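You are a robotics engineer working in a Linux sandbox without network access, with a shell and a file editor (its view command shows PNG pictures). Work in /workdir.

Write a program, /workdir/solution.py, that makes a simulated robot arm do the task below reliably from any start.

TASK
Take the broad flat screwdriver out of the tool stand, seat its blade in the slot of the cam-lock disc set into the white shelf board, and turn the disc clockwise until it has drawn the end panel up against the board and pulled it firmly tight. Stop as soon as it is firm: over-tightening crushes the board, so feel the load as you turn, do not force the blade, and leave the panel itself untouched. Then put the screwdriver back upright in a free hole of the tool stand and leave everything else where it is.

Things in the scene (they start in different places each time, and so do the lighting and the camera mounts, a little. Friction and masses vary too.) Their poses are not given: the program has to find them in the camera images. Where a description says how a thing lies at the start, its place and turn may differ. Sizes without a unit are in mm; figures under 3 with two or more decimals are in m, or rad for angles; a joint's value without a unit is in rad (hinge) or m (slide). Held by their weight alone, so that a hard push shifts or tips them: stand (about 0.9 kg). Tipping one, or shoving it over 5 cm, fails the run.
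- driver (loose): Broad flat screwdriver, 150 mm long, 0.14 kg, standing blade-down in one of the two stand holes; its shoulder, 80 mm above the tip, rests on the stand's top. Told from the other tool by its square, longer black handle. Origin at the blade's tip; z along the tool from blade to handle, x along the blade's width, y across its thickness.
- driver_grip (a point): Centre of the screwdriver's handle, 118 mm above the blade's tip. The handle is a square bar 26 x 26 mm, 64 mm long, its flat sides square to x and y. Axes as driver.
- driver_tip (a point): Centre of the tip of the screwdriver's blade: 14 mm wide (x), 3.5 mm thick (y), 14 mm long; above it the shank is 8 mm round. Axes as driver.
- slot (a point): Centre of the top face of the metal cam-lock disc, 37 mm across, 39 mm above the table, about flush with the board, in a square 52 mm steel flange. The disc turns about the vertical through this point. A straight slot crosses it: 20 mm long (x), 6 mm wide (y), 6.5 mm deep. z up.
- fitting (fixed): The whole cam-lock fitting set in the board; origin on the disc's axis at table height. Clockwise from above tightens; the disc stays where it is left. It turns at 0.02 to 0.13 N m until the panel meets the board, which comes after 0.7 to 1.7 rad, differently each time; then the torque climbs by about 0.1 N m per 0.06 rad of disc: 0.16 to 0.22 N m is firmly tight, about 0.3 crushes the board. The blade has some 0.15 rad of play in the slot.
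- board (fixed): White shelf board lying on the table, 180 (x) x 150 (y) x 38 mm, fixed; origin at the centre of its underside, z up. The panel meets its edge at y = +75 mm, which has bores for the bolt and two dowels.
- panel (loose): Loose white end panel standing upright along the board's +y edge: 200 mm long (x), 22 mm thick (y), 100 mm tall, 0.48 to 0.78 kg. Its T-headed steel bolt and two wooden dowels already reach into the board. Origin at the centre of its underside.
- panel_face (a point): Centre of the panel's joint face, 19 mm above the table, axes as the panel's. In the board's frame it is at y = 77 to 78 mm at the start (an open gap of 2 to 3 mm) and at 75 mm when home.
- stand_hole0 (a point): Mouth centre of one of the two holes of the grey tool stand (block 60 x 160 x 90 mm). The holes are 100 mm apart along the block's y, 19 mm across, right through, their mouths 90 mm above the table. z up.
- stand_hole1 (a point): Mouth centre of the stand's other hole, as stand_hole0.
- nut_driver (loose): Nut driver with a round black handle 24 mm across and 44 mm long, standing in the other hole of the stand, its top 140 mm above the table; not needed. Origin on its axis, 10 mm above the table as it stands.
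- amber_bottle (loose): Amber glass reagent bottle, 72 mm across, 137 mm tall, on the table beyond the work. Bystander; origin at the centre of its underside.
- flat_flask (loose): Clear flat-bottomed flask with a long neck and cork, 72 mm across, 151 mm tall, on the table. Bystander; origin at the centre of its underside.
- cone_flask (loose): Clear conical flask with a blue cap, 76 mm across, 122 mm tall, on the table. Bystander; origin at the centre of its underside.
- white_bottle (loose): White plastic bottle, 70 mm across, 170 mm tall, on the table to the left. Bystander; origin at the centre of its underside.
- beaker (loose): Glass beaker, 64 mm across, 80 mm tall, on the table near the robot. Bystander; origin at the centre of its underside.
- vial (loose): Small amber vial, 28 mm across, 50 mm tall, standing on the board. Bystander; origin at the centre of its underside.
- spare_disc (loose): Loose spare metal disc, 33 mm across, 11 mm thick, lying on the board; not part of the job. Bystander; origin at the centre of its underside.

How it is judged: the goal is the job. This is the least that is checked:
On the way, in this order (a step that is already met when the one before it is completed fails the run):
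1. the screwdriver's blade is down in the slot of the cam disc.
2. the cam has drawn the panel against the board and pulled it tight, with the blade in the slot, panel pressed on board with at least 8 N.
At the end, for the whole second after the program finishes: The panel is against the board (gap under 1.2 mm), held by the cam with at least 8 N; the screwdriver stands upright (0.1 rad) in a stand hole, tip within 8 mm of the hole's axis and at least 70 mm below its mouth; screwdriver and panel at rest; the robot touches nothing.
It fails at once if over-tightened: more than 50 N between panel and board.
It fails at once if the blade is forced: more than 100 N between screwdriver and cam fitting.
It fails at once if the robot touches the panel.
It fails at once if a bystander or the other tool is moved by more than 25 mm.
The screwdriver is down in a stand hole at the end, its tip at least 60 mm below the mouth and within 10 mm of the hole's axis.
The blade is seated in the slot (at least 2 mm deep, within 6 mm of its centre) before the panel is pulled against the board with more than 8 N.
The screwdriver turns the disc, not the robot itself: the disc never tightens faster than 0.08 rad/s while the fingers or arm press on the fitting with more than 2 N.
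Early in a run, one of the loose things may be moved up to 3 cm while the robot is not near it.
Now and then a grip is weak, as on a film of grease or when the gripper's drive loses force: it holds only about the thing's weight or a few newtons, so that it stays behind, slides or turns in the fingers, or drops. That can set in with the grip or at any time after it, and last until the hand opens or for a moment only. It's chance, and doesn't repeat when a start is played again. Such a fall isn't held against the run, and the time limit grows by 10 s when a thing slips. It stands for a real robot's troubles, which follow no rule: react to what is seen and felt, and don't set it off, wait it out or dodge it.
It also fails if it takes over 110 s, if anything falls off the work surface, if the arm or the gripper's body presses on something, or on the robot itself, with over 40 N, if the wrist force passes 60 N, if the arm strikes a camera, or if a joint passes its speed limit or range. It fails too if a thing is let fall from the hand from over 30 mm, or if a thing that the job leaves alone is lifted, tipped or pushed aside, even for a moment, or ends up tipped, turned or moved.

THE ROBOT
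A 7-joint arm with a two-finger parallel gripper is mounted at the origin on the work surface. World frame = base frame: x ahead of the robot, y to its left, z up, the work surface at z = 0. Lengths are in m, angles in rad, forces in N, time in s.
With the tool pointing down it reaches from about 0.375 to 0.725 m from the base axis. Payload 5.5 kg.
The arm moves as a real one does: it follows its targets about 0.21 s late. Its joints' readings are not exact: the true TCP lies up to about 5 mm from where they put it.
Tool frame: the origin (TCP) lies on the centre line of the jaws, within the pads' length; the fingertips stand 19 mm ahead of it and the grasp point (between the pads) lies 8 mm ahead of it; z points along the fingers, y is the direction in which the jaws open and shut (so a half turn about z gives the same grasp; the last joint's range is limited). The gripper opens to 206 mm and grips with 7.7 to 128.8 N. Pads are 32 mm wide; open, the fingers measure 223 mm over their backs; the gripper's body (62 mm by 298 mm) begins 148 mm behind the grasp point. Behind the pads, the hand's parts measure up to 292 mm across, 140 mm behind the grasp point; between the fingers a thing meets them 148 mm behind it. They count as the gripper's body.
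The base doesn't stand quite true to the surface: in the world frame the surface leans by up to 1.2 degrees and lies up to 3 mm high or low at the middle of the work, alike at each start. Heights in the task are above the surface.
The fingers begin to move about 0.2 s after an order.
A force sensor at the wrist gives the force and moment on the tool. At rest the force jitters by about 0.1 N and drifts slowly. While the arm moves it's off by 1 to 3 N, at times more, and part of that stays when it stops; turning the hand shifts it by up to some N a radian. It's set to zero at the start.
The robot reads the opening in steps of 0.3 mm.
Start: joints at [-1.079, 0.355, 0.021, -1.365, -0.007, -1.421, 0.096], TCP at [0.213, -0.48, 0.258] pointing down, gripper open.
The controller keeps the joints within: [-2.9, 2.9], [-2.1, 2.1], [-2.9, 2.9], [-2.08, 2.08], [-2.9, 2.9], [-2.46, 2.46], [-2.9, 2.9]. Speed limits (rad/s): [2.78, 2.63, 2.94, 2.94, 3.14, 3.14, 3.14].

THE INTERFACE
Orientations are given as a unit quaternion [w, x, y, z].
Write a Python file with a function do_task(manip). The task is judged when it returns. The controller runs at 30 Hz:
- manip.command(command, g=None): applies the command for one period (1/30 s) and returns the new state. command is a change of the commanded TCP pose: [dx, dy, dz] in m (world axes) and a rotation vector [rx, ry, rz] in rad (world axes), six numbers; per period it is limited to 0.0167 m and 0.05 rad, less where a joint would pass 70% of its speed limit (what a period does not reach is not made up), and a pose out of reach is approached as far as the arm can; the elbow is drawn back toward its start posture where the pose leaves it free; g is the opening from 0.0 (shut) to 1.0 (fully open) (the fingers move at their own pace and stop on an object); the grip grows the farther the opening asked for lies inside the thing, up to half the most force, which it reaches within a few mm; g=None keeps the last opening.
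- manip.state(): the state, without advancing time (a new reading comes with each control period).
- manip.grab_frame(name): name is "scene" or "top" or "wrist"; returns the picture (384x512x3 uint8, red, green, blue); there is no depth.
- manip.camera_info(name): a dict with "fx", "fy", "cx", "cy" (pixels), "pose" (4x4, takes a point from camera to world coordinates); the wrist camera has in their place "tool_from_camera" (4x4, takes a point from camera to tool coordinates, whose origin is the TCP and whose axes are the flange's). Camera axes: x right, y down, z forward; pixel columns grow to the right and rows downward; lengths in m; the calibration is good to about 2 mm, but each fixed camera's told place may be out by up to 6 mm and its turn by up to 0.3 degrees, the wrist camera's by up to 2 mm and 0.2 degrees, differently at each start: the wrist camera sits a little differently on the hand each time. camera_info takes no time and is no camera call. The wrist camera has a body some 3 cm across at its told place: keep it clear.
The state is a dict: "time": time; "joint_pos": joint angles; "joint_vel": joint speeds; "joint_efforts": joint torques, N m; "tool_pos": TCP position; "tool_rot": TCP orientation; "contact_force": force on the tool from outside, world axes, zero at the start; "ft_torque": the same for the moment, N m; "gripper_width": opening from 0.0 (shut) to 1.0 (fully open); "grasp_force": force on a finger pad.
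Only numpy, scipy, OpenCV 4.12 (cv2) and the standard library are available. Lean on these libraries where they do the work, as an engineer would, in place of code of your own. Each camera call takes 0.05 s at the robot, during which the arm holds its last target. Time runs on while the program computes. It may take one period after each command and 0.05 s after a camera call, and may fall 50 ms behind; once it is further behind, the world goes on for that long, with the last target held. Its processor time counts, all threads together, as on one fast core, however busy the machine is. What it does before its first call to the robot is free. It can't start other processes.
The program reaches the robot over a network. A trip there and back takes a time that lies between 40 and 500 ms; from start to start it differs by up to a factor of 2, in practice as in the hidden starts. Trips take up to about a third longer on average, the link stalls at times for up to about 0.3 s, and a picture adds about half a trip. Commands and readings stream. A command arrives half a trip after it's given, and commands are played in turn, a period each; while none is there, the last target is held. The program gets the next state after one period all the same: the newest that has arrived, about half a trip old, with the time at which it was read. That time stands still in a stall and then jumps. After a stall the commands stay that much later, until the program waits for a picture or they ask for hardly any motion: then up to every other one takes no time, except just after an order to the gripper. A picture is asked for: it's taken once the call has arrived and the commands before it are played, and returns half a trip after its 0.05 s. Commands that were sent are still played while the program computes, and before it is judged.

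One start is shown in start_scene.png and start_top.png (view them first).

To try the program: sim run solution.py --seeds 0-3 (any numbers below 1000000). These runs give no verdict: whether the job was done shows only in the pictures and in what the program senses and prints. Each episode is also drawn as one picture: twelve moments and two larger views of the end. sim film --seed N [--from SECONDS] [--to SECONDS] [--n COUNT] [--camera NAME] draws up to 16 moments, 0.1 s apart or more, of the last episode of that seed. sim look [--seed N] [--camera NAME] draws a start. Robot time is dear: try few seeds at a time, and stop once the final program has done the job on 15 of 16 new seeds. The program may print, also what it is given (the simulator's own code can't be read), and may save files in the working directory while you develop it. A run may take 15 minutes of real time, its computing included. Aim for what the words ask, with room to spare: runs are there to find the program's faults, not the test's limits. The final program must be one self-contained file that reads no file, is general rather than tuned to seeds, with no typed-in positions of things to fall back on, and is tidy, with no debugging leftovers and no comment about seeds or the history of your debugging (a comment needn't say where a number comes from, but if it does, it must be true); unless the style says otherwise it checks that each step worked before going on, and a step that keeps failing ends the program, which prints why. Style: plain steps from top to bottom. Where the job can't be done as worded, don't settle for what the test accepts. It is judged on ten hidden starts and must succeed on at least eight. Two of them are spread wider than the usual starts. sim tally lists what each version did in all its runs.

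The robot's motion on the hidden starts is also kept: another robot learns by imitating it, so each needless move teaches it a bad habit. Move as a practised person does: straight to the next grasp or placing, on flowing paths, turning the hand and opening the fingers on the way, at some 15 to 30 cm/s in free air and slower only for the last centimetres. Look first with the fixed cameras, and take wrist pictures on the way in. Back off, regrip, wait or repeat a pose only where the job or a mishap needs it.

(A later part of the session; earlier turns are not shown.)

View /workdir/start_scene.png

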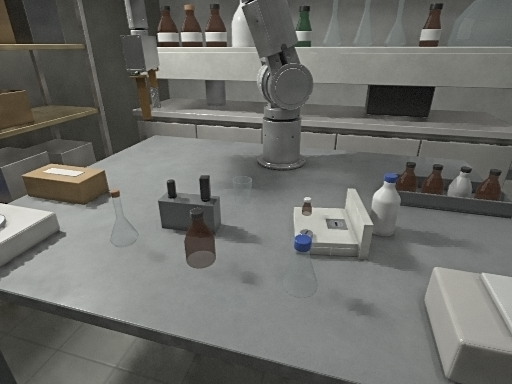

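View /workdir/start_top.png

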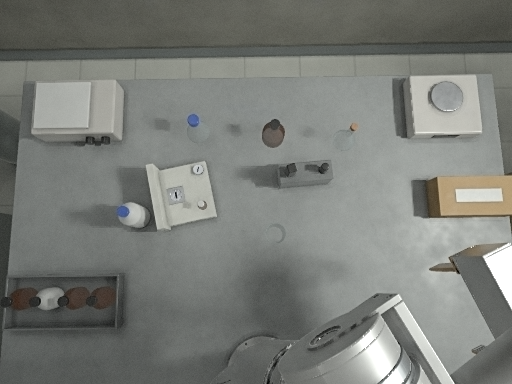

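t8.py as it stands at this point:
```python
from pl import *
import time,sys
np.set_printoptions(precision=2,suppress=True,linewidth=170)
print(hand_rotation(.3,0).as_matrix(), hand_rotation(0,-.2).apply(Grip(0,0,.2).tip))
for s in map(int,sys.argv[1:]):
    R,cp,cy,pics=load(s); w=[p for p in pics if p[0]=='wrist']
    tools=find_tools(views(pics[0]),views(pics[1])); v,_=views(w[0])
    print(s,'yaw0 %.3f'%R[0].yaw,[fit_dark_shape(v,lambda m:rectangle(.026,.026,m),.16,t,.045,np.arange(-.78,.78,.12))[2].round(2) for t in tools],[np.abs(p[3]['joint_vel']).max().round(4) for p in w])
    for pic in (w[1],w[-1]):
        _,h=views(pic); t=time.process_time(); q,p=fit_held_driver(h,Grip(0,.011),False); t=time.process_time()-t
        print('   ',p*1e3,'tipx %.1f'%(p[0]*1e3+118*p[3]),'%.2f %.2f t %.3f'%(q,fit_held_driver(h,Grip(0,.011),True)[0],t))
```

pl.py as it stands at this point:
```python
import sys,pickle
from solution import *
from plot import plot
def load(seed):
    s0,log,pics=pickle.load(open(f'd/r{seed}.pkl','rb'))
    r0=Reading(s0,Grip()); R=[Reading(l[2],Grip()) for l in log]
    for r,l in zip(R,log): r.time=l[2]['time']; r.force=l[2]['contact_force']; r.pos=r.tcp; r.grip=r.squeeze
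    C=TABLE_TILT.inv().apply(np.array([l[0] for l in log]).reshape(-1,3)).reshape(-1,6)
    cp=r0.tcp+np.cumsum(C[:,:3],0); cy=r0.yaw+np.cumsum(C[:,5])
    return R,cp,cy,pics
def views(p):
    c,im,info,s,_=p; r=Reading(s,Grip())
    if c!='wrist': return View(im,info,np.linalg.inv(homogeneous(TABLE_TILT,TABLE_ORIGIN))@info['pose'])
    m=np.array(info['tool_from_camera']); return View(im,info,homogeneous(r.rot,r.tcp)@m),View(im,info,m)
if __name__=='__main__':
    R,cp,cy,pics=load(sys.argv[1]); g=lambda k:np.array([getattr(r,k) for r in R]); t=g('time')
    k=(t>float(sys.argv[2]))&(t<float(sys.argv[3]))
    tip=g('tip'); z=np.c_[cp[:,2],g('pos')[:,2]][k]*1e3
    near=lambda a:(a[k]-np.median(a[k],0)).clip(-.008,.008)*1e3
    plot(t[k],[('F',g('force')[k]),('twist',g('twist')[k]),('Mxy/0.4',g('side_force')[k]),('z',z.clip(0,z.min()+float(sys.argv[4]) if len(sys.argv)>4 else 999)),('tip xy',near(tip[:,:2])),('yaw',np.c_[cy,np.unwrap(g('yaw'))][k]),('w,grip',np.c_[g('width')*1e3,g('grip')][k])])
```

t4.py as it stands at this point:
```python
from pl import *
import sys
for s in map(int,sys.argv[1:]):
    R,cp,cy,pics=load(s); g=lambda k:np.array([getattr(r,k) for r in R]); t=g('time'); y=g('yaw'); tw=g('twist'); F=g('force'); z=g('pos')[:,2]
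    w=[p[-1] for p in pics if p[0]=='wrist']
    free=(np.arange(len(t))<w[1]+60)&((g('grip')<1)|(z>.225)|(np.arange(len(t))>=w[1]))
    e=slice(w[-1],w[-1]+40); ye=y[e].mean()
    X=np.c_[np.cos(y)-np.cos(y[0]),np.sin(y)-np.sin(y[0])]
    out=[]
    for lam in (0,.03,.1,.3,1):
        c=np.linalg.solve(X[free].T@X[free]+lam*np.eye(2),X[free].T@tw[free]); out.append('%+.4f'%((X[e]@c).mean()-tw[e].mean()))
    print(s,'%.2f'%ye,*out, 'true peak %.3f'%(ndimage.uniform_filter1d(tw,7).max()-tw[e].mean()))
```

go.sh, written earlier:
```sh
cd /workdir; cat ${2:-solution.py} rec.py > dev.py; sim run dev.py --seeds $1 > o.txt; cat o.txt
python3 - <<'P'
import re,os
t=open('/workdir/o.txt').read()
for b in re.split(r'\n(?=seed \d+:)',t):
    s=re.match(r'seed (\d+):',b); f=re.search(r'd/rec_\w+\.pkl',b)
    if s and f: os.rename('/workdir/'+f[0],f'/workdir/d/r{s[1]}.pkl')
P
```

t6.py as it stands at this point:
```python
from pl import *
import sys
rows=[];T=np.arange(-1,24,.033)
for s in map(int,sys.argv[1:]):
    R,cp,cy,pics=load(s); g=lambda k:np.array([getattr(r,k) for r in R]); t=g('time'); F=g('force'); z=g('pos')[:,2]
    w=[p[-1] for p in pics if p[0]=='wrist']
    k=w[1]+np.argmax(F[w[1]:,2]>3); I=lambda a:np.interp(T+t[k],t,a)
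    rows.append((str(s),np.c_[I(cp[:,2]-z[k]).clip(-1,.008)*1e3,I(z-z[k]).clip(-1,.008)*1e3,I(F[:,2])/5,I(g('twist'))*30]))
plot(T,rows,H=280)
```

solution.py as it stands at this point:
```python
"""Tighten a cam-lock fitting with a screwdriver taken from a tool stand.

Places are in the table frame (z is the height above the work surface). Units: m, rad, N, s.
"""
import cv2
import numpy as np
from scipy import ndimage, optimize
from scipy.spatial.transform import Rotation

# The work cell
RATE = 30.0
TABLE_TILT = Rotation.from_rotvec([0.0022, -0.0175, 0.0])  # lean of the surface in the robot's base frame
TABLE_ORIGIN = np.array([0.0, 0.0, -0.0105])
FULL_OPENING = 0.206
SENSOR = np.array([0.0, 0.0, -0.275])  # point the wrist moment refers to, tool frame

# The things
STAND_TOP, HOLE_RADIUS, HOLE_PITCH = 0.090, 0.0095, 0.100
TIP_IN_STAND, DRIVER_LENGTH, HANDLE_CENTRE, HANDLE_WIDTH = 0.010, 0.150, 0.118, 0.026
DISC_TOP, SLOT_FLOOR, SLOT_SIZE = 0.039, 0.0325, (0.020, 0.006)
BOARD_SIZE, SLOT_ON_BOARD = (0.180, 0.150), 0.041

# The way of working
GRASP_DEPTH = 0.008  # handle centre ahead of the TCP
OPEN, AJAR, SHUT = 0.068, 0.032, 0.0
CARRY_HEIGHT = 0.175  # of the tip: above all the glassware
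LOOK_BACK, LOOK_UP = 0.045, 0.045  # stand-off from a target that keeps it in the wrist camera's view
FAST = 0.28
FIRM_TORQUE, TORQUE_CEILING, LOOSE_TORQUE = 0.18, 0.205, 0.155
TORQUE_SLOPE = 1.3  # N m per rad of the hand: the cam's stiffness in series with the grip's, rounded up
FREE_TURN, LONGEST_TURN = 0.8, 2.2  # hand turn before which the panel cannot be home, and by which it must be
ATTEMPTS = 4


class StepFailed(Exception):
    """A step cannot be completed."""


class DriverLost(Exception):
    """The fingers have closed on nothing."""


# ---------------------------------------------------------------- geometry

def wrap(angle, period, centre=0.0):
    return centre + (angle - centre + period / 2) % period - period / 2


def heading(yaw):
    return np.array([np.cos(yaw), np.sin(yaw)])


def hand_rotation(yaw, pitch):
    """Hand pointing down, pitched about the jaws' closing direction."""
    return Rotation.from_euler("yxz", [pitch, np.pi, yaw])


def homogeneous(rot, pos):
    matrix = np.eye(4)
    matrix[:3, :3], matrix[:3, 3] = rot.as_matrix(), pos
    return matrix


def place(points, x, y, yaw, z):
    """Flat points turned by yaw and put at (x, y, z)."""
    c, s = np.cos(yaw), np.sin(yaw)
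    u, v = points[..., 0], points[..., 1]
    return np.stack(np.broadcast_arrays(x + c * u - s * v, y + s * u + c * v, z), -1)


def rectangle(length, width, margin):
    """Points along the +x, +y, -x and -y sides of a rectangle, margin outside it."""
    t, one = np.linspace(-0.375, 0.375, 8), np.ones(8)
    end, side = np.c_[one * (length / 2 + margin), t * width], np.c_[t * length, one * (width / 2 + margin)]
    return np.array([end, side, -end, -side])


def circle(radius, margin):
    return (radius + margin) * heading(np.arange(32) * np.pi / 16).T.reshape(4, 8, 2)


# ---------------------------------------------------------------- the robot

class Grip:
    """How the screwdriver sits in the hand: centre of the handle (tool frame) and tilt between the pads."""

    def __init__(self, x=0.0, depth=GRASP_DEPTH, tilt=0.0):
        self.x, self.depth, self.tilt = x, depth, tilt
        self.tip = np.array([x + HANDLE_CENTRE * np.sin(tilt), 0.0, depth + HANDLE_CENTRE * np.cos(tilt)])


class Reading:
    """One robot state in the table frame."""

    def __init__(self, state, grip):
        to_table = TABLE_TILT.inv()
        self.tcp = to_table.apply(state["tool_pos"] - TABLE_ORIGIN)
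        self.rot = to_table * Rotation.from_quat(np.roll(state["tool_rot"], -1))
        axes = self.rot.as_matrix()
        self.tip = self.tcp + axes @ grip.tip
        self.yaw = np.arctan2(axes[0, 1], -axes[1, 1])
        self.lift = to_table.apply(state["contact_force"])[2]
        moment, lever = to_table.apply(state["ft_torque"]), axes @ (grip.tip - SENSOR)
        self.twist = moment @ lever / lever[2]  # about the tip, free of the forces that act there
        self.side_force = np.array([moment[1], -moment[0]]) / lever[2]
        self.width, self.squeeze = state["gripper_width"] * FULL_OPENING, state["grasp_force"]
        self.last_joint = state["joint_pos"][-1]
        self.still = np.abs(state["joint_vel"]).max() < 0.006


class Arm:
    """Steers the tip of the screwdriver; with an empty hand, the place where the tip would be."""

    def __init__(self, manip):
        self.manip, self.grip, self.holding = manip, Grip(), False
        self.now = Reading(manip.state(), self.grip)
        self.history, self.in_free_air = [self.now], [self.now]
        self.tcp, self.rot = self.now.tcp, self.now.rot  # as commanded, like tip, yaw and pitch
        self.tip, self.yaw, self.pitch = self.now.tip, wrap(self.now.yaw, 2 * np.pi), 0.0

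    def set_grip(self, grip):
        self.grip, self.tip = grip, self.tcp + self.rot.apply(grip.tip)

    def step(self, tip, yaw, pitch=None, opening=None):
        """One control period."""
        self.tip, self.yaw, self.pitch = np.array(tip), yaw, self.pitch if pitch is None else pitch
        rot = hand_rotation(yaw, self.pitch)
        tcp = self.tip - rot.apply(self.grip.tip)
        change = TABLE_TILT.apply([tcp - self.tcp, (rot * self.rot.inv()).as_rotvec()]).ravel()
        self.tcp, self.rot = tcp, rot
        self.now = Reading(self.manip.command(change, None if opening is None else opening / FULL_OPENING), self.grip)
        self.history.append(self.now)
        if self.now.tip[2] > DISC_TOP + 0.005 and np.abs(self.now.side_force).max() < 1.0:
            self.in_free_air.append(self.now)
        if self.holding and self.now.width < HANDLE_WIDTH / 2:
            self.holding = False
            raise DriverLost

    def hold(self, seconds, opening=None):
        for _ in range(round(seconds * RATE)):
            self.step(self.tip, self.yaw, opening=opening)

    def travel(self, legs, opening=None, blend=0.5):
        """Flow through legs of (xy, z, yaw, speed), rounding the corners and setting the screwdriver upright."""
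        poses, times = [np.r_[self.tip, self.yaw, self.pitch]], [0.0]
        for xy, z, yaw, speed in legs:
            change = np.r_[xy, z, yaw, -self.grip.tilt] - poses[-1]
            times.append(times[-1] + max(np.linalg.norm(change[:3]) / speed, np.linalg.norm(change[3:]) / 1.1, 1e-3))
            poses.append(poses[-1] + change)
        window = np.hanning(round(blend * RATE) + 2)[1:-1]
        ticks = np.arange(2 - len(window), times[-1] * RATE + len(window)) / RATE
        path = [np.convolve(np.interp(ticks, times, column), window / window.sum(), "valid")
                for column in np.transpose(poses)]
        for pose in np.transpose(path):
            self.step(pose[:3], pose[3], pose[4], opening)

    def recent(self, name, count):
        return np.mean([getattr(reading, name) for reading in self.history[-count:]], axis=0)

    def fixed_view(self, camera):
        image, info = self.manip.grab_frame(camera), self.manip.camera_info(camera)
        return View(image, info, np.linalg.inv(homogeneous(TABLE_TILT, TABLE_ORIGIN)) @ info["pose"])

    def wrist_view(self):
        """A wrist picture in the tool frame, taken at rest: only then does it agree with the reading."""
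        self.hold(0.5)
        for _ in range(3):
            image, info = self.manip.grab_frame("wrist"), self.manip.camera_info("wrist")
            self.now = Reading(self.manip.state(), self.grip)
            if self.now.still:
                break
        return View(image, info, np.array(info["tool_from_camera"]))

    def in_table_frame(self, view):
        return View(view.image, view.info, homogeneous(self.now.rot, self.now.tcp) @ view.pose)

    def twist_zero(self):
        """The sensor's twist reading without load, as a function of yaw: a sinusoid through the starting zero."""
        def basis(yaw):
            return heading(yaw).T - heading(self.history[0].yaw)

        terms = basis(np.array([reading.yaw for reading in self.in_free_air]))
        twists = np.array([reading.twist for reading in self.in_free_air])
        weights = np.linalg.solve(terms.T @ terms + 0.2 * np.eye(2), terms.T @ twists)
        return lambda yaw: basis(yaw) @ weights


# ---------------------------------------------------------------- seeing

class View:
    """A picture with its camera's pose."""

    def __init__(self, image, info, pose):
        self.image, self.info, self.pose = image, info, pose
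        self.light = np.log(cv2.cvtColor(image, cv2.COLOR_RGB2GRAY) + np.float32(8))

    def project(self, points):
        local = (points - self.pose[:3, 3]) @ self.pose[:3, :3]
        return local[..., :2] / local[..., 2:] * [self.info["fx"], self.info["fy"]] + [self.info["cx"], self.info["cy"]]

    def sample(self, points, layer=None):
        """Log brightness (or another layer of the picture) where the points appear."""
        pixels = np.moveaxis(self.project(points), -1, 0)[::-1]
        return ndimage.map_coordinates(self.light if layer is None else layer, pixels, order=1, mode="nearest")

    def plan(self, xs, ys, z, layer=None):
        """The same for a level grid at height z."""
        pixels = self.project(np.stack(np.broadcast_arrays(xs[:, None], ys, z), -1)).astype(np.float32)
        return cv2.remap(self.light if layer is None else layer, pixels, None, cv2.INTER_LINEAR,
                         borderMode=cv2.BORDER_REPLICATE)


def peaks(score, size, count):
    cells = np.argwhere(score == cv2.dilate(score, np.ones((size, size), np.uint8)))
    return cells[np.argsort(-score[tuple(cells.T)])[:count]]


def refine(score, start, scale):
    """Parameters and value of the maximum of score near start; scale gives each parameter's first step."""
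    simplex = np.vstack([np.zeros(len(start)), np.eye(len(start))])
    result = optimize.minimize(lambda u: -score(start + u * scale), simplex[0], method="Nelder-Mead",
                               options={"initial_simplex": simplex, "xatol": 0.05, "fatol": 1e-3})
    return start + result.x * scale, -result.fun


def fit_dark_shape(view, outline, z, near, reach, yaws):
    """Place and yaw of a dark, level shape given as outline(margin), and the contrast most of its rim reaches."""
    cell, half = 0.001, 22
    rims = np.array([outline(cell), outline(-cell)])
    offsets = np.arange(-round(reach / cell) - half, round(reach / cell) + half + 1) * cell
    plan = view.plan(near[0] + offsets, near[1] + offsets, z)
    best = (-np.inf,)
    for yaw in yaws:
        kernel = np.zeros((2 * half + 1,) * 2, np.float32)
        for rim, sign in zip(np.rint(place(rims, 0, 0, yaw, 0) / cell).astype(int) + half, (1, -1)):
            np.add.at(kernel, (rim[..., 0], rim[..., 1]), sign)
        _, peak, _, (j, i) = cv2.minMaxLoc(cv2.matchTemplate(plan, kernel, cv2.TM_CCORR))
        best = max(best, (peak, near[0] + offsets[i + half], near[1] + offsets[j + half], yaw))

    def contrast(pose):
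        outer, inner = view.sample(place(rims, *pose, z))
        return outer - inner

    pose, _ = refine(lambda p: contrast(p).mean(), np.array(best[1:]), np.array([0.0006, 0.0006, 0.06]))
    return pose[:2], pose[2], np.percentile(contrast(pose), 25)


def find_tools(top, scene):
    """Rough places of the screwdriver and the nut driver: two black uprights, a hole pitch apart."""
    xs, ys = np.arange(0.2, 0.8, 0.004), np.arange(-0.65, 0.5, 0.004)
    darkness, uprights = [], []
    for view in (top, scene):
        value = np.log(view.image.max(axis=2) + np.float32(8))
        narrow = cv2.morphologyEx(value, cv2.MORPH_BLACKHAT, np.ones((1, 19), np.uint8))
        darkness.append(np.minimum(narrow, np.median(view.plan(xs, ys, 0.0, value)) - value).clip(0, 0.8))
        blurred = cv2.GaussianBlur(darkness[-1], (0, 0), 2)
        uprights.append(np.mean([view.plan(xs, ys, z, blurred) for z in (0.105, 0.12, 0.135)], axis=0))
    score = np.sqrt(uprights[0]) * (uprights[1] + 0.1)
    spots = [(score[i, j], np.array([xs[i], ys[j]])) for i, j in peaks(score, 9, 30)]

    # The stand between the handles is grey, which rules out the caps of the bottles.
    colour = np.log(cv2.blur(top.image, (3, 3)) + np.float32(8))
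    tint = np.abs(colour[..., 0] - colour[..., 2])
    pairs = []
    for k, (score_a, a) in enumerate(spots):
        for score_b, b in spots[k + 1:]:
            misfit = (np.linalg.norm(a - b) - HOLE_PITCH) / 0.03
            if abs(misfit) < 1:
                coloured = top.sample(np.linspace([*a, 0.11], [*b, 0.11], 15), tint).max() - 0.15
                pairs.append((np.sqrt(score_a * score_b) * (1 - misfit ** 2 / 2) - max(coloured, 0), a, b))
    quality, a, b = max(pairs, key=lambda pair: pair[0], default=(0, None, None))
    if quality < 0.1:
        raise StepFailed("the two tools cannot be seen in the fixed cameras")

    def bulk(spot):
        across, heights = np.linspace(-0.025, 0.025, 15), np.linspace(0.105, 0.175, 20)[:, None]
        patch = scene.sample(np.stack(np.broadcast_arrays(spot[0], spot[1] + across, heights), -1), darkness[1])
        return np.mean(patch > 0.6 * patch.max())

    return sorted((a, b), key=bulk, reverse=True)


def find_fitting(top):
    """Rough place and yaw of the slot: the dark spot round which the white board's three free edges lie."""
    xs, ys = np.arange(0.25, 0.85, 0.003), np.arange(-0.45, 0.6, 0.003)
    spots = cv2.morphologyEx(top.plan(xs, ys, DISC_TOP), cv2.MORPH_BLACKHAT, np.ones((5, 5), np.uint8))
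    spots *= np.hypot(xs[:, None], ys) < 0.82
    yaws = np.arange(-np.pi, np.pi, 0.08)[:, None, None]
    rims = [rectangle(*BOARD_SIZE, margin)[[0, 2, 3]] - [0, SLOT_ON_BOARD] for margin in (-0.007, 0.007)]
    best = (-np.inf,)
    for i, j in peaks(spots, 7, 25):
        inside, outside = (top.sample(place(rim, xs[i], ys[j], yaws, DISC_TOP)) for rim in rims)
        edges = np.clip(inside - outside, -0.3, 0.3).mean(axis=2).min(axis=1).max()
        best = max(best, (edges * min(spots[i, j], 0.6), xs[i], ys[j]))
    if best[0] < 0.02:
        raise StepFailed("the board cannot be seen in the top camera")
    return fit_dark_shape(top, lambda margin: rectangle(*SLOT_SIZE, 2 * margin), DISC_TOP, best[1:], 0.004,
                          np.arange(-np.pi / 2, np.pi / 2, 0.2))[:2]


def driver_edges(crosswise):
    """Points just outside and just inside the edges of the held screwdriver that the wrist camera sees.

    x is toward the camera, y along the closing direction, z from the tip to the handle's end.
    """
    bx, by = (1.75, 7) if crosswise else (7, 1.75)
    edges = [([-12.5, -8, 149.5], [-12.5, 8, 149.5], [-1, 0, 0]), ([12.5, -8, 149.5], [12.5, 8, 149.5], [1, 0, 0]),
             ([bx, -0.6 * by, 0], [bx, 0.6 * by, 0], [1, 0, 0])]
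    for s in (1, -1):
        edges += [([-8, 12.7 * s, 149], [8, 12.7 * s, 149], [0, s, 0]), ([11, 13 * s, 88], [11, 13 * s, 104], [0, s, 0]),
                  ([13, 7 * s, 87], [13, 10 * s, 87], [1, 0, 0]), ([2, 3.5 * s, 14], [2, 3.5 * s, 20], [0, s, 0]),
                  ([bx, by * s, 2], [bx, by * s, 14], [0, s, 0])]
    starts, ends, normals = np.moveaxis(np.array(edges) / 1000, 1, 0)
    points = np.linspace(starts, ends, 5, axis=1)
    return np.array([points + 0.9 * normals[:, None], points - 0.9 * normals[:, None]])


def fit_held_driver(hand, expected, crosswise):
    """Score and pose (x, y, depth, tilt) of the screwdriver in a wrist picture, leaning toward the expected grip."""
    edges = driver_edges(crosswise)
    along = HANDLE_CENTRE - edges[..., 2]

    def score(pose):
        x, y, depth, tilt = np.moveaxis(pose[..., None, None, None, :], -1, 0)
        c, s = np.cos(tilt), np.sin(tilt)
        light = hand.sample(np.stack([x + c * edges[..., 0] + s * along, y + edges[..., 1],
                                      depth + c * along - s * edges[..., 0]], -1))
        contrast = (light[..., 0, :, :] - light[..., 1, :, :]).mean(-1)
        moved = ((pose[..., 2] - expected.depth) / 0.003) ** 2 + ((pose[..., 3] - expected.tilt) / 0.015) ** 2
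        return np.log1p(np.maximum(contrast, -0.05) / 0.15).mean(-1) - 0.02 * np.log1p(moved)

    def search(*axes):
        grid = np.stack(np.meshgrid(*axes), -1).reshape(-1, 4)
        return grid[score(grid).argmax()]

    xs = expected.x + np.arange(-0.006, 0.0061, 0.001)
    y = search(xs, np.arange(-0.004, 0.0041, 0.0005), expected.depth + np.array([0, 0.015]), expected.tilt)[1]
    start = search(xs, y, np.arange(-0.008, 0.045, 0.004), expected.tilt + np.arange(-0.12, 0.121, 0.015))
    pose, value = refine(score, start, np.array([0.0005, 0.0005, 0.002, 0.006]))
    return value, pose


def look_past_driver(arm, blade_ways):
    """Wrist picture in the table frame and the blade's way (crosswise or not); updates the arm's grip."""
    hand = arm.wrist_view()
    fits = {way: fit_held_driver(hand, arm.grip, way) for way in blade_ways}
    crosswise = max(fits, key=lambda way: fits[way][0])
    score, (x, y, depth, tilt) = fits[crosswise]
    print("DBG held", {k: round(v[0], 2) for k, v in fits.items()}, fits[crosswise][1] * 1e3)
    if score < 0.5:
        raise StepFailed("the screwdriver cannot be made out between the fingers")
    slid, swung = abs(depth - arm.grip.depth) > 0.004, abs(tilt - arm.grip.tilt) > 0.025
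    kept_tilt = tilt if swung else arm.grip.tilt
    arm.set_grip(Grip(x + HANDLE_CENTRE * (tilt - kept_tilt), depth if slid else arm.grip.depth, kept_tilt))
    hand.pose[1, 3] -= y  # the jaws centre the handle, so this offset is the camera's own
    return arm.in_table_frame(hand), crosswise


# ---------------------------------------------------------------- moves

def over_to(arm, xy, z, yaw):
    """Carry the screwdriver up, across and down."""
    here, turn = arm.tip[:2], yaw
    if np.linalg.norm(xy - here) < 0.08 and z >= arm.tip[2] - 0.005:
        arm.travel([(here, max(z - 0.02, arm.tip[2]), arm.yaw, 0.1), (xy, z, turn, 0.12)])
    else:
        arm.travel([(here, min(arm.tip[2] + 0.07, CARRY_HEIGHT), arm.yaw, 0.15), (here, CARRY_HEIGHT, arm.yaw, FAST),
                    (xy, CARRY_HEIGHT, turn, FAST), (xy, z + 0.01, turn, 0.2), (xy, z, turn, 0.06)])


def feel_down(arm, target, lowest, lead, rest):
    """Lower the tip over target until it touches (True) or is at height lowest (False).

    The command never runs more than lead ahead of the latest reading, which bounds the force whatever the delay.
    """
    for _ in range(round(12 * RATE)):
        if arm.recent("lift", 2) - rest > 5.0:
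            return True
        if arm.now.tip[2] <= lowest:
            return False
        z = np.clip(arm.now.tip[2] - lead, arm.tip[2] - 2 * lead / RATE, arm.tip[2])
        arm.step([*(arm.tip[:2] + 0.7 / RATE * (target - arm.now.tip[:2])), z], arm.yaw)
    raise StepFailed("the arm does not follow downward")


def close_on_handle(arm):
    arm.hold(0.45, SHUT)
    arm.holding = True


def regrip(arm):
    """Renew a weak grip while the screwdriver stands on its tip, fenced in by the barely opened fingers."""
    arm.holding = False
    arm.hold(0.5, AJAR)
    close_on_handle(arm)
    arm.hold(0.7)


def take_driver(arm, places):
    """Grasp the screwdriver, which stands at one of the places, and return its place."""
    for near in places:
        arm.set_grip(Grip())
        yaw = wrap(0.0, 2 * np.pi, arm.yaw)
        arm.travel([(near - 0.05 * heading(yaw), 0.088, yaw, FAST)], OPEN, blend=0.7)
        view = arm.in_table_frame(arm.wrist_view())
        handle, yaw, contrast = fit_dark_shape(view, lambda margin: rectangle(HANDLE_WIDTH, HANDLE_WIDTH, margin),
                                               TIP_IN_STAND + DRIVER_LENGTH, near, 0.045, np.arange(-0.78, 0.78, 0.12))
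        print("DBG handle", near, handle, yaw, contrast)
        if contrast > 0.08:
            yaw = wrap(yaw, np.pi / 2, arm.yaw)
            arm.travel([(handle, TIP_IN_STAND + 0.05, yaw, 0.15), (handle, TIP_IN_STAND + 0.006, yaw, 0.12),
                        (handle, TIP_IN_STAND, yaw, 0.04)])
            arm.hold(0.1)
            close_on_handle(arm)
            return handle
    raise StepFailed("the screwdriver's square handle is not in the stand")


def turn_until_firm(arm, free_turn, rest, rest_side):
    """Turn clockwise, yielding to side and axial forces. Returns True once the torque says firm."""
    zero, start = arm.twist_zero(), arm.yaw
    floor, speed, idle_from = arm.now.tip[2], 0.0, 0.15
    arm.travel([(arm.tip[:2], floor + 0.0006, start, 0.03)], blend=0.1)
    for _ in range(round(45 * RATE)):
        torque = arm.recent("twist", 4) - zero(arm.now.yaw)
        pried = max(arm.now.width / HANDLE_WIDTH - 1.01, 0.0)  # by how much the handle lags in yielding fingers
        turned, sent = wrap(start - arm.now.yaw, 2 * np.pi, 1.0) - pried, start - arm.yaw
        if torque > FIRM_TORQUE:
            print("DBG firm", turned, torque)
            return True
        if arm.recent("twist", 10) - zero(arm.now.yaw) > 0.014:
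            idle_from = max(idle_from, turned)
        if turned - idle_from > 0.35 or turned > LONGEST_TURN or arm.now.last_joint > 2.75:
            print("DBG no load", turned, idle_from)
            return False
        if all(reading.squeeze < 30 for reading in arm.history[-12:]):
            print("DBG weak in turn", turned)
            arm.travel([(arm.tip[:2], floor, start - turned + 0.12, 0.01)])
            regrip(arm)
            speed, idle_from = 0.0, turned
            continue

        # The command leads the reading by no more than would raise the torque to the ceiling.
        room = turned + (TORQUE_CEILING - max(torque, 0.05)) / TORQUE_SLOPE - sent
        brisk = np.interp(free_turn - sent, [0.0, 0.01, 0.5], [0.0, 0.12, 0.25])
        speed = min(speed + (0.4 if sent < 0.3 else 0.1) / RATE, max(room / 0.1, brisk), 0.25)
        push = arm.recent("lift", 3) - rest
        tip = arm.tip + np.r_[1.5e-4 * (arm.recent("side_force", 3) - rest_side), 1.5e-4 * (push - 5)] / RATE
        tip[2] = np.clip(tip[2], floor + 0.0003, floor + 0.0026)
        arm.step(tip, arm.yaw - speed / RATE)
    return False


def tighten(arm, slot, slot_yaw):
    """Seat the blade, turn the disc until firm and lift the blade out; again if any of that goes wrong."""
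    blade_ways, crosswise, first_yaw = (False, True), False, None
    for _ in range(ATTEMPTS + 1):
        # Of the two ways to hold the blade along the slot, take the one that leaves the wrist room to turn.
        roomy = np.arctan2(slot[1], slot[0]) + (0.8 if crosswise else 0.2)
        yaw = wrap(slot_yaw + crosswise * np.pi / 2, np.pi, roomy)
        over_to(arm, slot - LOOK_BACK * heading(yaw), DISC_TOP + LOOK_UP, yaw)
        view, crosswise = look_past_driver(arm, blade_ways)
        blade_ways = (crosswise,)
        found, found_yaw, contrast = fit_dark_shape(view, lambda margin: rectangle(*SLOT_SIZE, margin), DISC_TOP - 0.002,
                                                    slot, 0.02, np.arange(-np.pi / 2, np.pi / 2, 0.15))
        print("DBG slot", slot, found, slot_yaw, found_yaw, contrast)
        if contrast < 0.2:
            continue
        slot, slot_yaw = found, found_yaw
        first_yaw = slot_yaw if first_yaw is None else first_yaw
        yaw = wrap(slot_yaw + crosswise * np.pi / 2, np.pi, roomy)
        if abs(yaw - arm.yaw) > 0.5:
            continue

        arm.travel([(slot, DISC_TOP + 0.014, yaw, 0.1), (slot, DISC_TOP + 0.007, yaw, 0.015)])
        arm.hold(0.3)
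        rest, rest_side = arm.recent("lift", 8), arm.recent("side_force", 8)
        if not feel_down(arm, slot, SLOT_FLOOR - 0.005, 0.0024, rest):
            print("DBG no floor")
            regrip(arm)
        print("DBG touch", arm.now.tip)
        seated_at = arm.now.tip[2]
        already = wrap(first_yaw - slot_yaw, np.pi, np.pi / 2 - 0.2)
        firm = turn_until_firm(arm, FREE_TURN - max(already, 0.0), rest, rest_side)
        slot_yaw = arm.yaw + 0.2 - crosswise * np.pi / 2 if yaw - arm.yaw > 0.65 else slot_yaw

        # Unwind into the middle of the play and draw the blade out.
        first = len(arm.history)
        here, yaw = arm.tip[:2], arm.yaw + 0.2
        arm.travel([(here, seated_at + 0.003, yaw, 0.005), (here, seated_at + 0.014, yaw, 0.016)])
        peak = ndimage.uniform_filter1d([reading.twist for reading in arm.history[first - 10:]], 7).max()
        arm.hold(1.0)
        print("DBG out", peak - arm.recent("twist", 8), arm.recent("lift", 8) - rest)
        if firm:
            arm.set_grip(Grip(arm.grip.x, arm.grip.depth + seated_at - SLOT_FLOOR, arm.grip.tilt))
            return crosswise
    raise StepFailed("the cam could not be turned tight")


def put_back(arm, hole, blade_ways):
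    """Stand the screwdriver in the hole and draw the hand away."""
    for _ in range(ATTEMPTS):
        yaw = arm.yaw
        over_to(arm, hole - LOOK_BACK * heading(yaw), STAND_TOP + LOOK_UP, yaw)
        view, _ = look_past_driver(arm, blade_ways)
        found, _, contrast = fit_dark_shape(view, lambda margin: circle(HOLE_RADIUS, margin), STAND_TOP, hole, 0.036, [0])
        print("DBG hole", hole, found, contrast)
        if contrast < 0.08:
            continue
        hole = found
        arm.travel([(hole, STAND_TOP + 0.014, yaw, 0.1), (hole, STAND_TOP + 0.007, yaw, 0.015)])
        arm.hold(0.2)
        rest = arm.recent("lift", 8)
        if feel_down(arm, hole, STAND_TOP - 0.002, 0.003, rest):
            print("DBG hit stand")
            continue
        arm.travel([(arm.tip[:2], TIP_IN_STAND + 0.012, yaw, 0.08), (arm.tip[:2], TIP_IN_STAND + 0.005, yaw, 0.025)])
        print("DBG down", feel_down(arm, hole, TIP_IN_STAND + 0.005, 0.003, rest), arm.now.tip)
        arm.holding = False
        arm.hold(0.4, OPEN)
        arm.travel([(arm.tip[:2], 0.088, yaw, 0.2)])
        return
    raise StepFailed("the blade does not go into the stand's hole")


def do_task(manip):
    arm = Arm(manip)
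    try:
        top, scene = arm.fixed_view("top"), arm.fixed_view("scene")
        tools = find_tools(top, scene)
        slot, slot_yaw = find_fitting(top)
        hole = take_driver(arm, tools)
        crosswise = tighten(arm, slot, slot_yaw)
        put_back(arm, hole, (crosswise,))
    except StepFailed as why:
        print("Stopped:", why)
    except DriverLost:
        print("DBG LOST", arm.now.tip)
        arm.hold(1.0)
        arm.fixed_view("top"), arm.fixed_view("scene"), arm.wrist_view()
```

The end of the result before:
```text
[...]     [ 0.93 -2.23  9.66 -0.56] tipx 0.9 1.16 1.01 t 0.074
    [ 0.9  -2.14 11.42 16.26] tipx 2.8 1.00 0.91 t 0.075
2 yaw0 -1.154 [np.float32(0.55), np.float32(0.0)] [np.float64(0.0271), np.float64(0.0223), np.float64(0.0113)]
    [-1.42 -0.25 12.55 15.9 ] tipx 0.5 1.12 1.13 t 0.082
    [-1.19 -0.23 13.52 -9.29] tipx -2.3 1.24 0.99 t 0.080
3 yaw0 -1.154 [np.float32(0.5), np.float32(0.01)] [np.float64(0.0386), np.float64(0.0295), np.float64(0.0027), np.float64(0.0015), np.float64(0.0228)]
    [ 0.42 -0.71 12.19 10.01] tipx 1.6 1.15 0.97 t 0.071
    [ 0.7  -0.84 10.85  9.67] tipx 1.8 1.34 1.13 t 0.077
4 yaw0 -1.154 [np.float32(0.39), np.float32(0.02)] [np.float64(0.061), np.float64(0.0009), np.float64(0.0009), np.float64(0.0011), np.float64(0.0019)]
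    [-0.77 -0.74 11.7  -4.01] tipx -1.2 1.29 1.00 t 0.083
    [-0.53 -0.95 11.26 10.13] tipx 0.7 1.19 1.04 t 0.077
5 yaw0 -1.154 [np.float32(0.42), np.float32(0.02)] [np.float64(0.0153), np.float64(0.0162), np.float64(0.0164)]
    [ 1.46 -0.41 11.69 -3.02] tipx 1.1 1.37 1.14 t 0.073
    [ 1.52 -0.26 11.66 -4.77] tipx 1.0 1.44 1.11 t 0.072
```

```bash
cd /workdir; python3 - <<'E'
s=open('/workdir/solution.py').read()
s=s.replace('''             ([bx, -0.6 * by, 0], [bx, 0.6 * by, 0], [1, 0, 0])]
''','''             ([bx, -0.6 * by, 0], [bx, 0.6 * by, 0], [1, 0, 0]), ([bx, -0.6 * by, 14], [bx, 0.6 * by, 14], [1, 0, 0])]
''')
s=s.replace('''        self.hold(0.5)
        for _ in range(3):
            image, info = self.manip.grab_frame("wrist"), self.manip.camera_info("wrist")
            self.now = Reading(self.manip.state(), self.grip)
            if self.now.still:
                break
''','''        self.hold(0.2)
        image, info = self.manip.grab_frame("wrist"), self.manip.camera_info("wrist")
        settled = self.manip.state()["time"] + 0.3
        while self.manip.state()["time"] < settled:
            image = self.manip.grab_frame("wrist")
        self.now = Reading(self.manip.state(), self.grip)
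''').replace('''        self.still = np.abs(state["joint_vel"]).max() < 0.006
''','').replace("key=lambda way: fits[way][0])","key=lambda way: fits[way][0] - 0.1 * way)")
open('/workdir/solution.py','w').write(s)
E
python3 t8.py 0 1 2 3 4 5 | grep tipx; mkdir -p d/old; mv d/r?.pkl d/old; bash go.sh 5-8 | sed 's/np.float64//g;s/array//g'
```

```text
    [ 1.24 -0.65 11.19 11.31] tipx 2.6 1.25 1.04 t 0.131
    [ 1.09 -0.63 11.84 13.51] tipx 2.7 1.28 1.12 t 0.068
    [ 0.82 -2.14 10.66 11.55] tipx 2.2 1.08 0.96 t 0.083
    [ 0.91 -2.15 11.4  16.21] tipx 2.8 0.90 0.86 t 0.077
    [-1.28 -0.21 11.95 15.48] tipx 0.5 1.01 1.13 t 0.075
    [-0.86 -0.17 13.46  2.02] tipx -0.6 1.11 0.98 t 0.099
    [ 0.44 -0.72 12.22  9.85] tipx 1.6 1.04 0.95 t 0.079
    [ 0.73 -0.86 10.76  9.41] tipx 1.8 1.21 1.10 t 0.085
    [-0.54 -0.74 11.65  2.54] tipx -0.2 1.19 0.97 t 0.078
    [-0.58 -0.95 11.4  10.49] tipx 0.7 1.07 1.01 t 0.079
    [ 1.48 -0.41 11.62 -3.19] tipx 1.1 1.24 1.11 t 0.076
    [ 1.52 -0.26 11.74 -5.35] tipx 0.9 1.30 1.10 t 0.079
seed 5: ran (46.54 s, 0.17 s of it while the program computed)
  peaks (forces smoothed over 0.04 s; joint_speed as a share of its limit): {'wrist_N': 21.26, 'joint_speed': 0.23}
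  printed:
    DBG handle [ 0.548 -0.334] [ 0.5467 -0.3248] -0.3108678302022839 0.36076343
    DBG held {False: (1.14), True: (0.99)} [-0.7078 -0.3143 10.4344 -4.209 ]
    DBG slot [0.6186 0.1021] [0.6228 0.1031] -0.23098752505126197 -0.23126932031326874 1.4122393
    DBG touch [0.6229 0.1031 0.0328]
    DBG firm 1.5021321654900337 0.18105053584551048
    DBG out 0.223232961629985 -0.20995551569985538
    DBG held {False: (1.23)} [-0.1919 -0.2892  9.081  -6.8304]
    DBG hole [ 0.5467 -0.3248] [ 0.5461 -0.3257] 0.3797357
    DBG down False [ 0.5463 -0.3257  0.015 ]
    d/rec_8fd984.pkl
seed 6: ran (48.08 s, 0.23 s of it while the program computed)
  peaks (forces smoothed over 0.04 s; joint_speed as a share of its limit): {'wrist_N': 20.55, 'joint_speed': 0.3}
  printed:
    DBG handle [ 0.532 -0.326] [ 0.5289 -0.3259] 0.518195790399577 0.52528036
    DBG held {False: (1.28), True: (1.01)} [-0.8411 -0.3383  8.5533 -2.2733]
    DBG slot [0.587  0.1693] [0.59   0.1719] -0.18589073307365123 -0.1892170203195908 0.9827919
    DBG touch [0.5901 0.1719 0.0326]
    DBG firm 1.5099305961906513 0.18136166557298553
    DBG out 0.20826159751776563 -0.09826372630654756
    DBG held {False: (1.05)} [-0.9664 -0.1571  9.5383 -3.522 ]
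    DBG hole [ 0.5289 -0.3259] [ 0.5302 -0.3251] 0.34986544
    DBG down False [ 0.5303 -0.3252  0.0149]
    d/rec_2cb00c.pkl
seed 7: ran (52.38 s, 0.22 s of it while the program computed)
  peaks (forces smoothed over 0.04 s; joint_speed as a share of its limit): {'wrist_N': 22.61, 'joint_speed': 0.25}
  printed:
    DBG handle [ 0.492 -0.306] [ 0.5049 -0.3071] 0.05932136641751365 0.3226558
    DBG held {False: (1.17), True: (1.03)} [ 0.6984 -1.0627  7.8412 -5.528 ]
    DBG slot [0.6131 0.1259] [0.613  0.1284] -0.3162003825703502 -0.2161443080312134 1.167345
    DBG touch [0.6131 0.1283 0.032 ]
    DBG firm 1.8136187176683745 0.18250065533576684
    DBG out 0.19738789725551606 -0.054948051813808574
    DBG held {False: (1.21)} [ 0.7004 -1.14    7.8777  2.1465]
    DBG hole [ 0.5049 -0.3071] [ 0.5088 -0.3073] 0.31255937
    DBG down False [ 0.509  -0.3073  0.0149]
    d/rec_1b4d40.pkl
seed 8: ran (48.45 s, 0.23 s of it while the program computed)
  peaks (forces smoothed over 0.04 s; joint_speed as a share of its limit): {'wrist_N': 26.6, 'joint_speed': 0.31}
  printed:
    DBG handle [ 0.476 -0.274] [ 0.4769 -0.269 ] -0.43326896608749155 0.7043402
    DBG held {False: (1.39), True: (1.09)} [-0.2091 -1.2215  7.9603 -4.6938]
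    DBG slot [0.5235 0.1142] [0.526  0.1201] 0.15427279615938272 0.1169255658477484 0.9456085
    DBG touch [0.5257 0.1199 0.0327]
    DBG firm 1.3805478571585699 0.18069385069057028
    DBG out 0.2044923233949173 0.025126582954171583
    DBG held {False: (1.22)} [-0.3869 -1.3297  9.2386  1.2502]
    DBG hole [ 0.4769 -0.269 ] [ 0.4761 -0.2696] 0.43871164
    DBG down False [ 0.4761 -0.2697  0.0148]
    d/rec_69b73d.pkl
seed 5 drawn, picture: /workdir/pics/film_27_5.png
seed 6 drawn, picture: /workdir/pics/film_27_6.png
seed 7 drawn, picture: /workdir/pics/film_27_7.png
seed 8 drawn, picture: /workdir/pics/film_27_8.png
4 run
```

```bash
cd /workdir; python3 pl.py 5 0 48 999; cp m.png m2.png; sed -i 's/.clip(-1,.008)/.clip(-.003,.008)/g' t6.py; python3 t6.py 5 6 7 8; python3 t4.py 5 6 7 8
```

View /workdir/m2.png

View /workdir/m.png

```text
5 -1.55 +0.0022 +0.0015 +0.0001 -0.0026 -0.0063 true peak 0.218
6 -1.52 +0.0010 +0.0012 +0.0018 +0.0031 +0.0066 true peak 0.210
7 -1.85 +0.0038 +0.0033 +0.0023 +0.0005 -0.0019 true peak 0.198
8 -1.08 -0.0003 -0.0002 +0.0000 +0.0005 +0.0013 true peak 0.207
```

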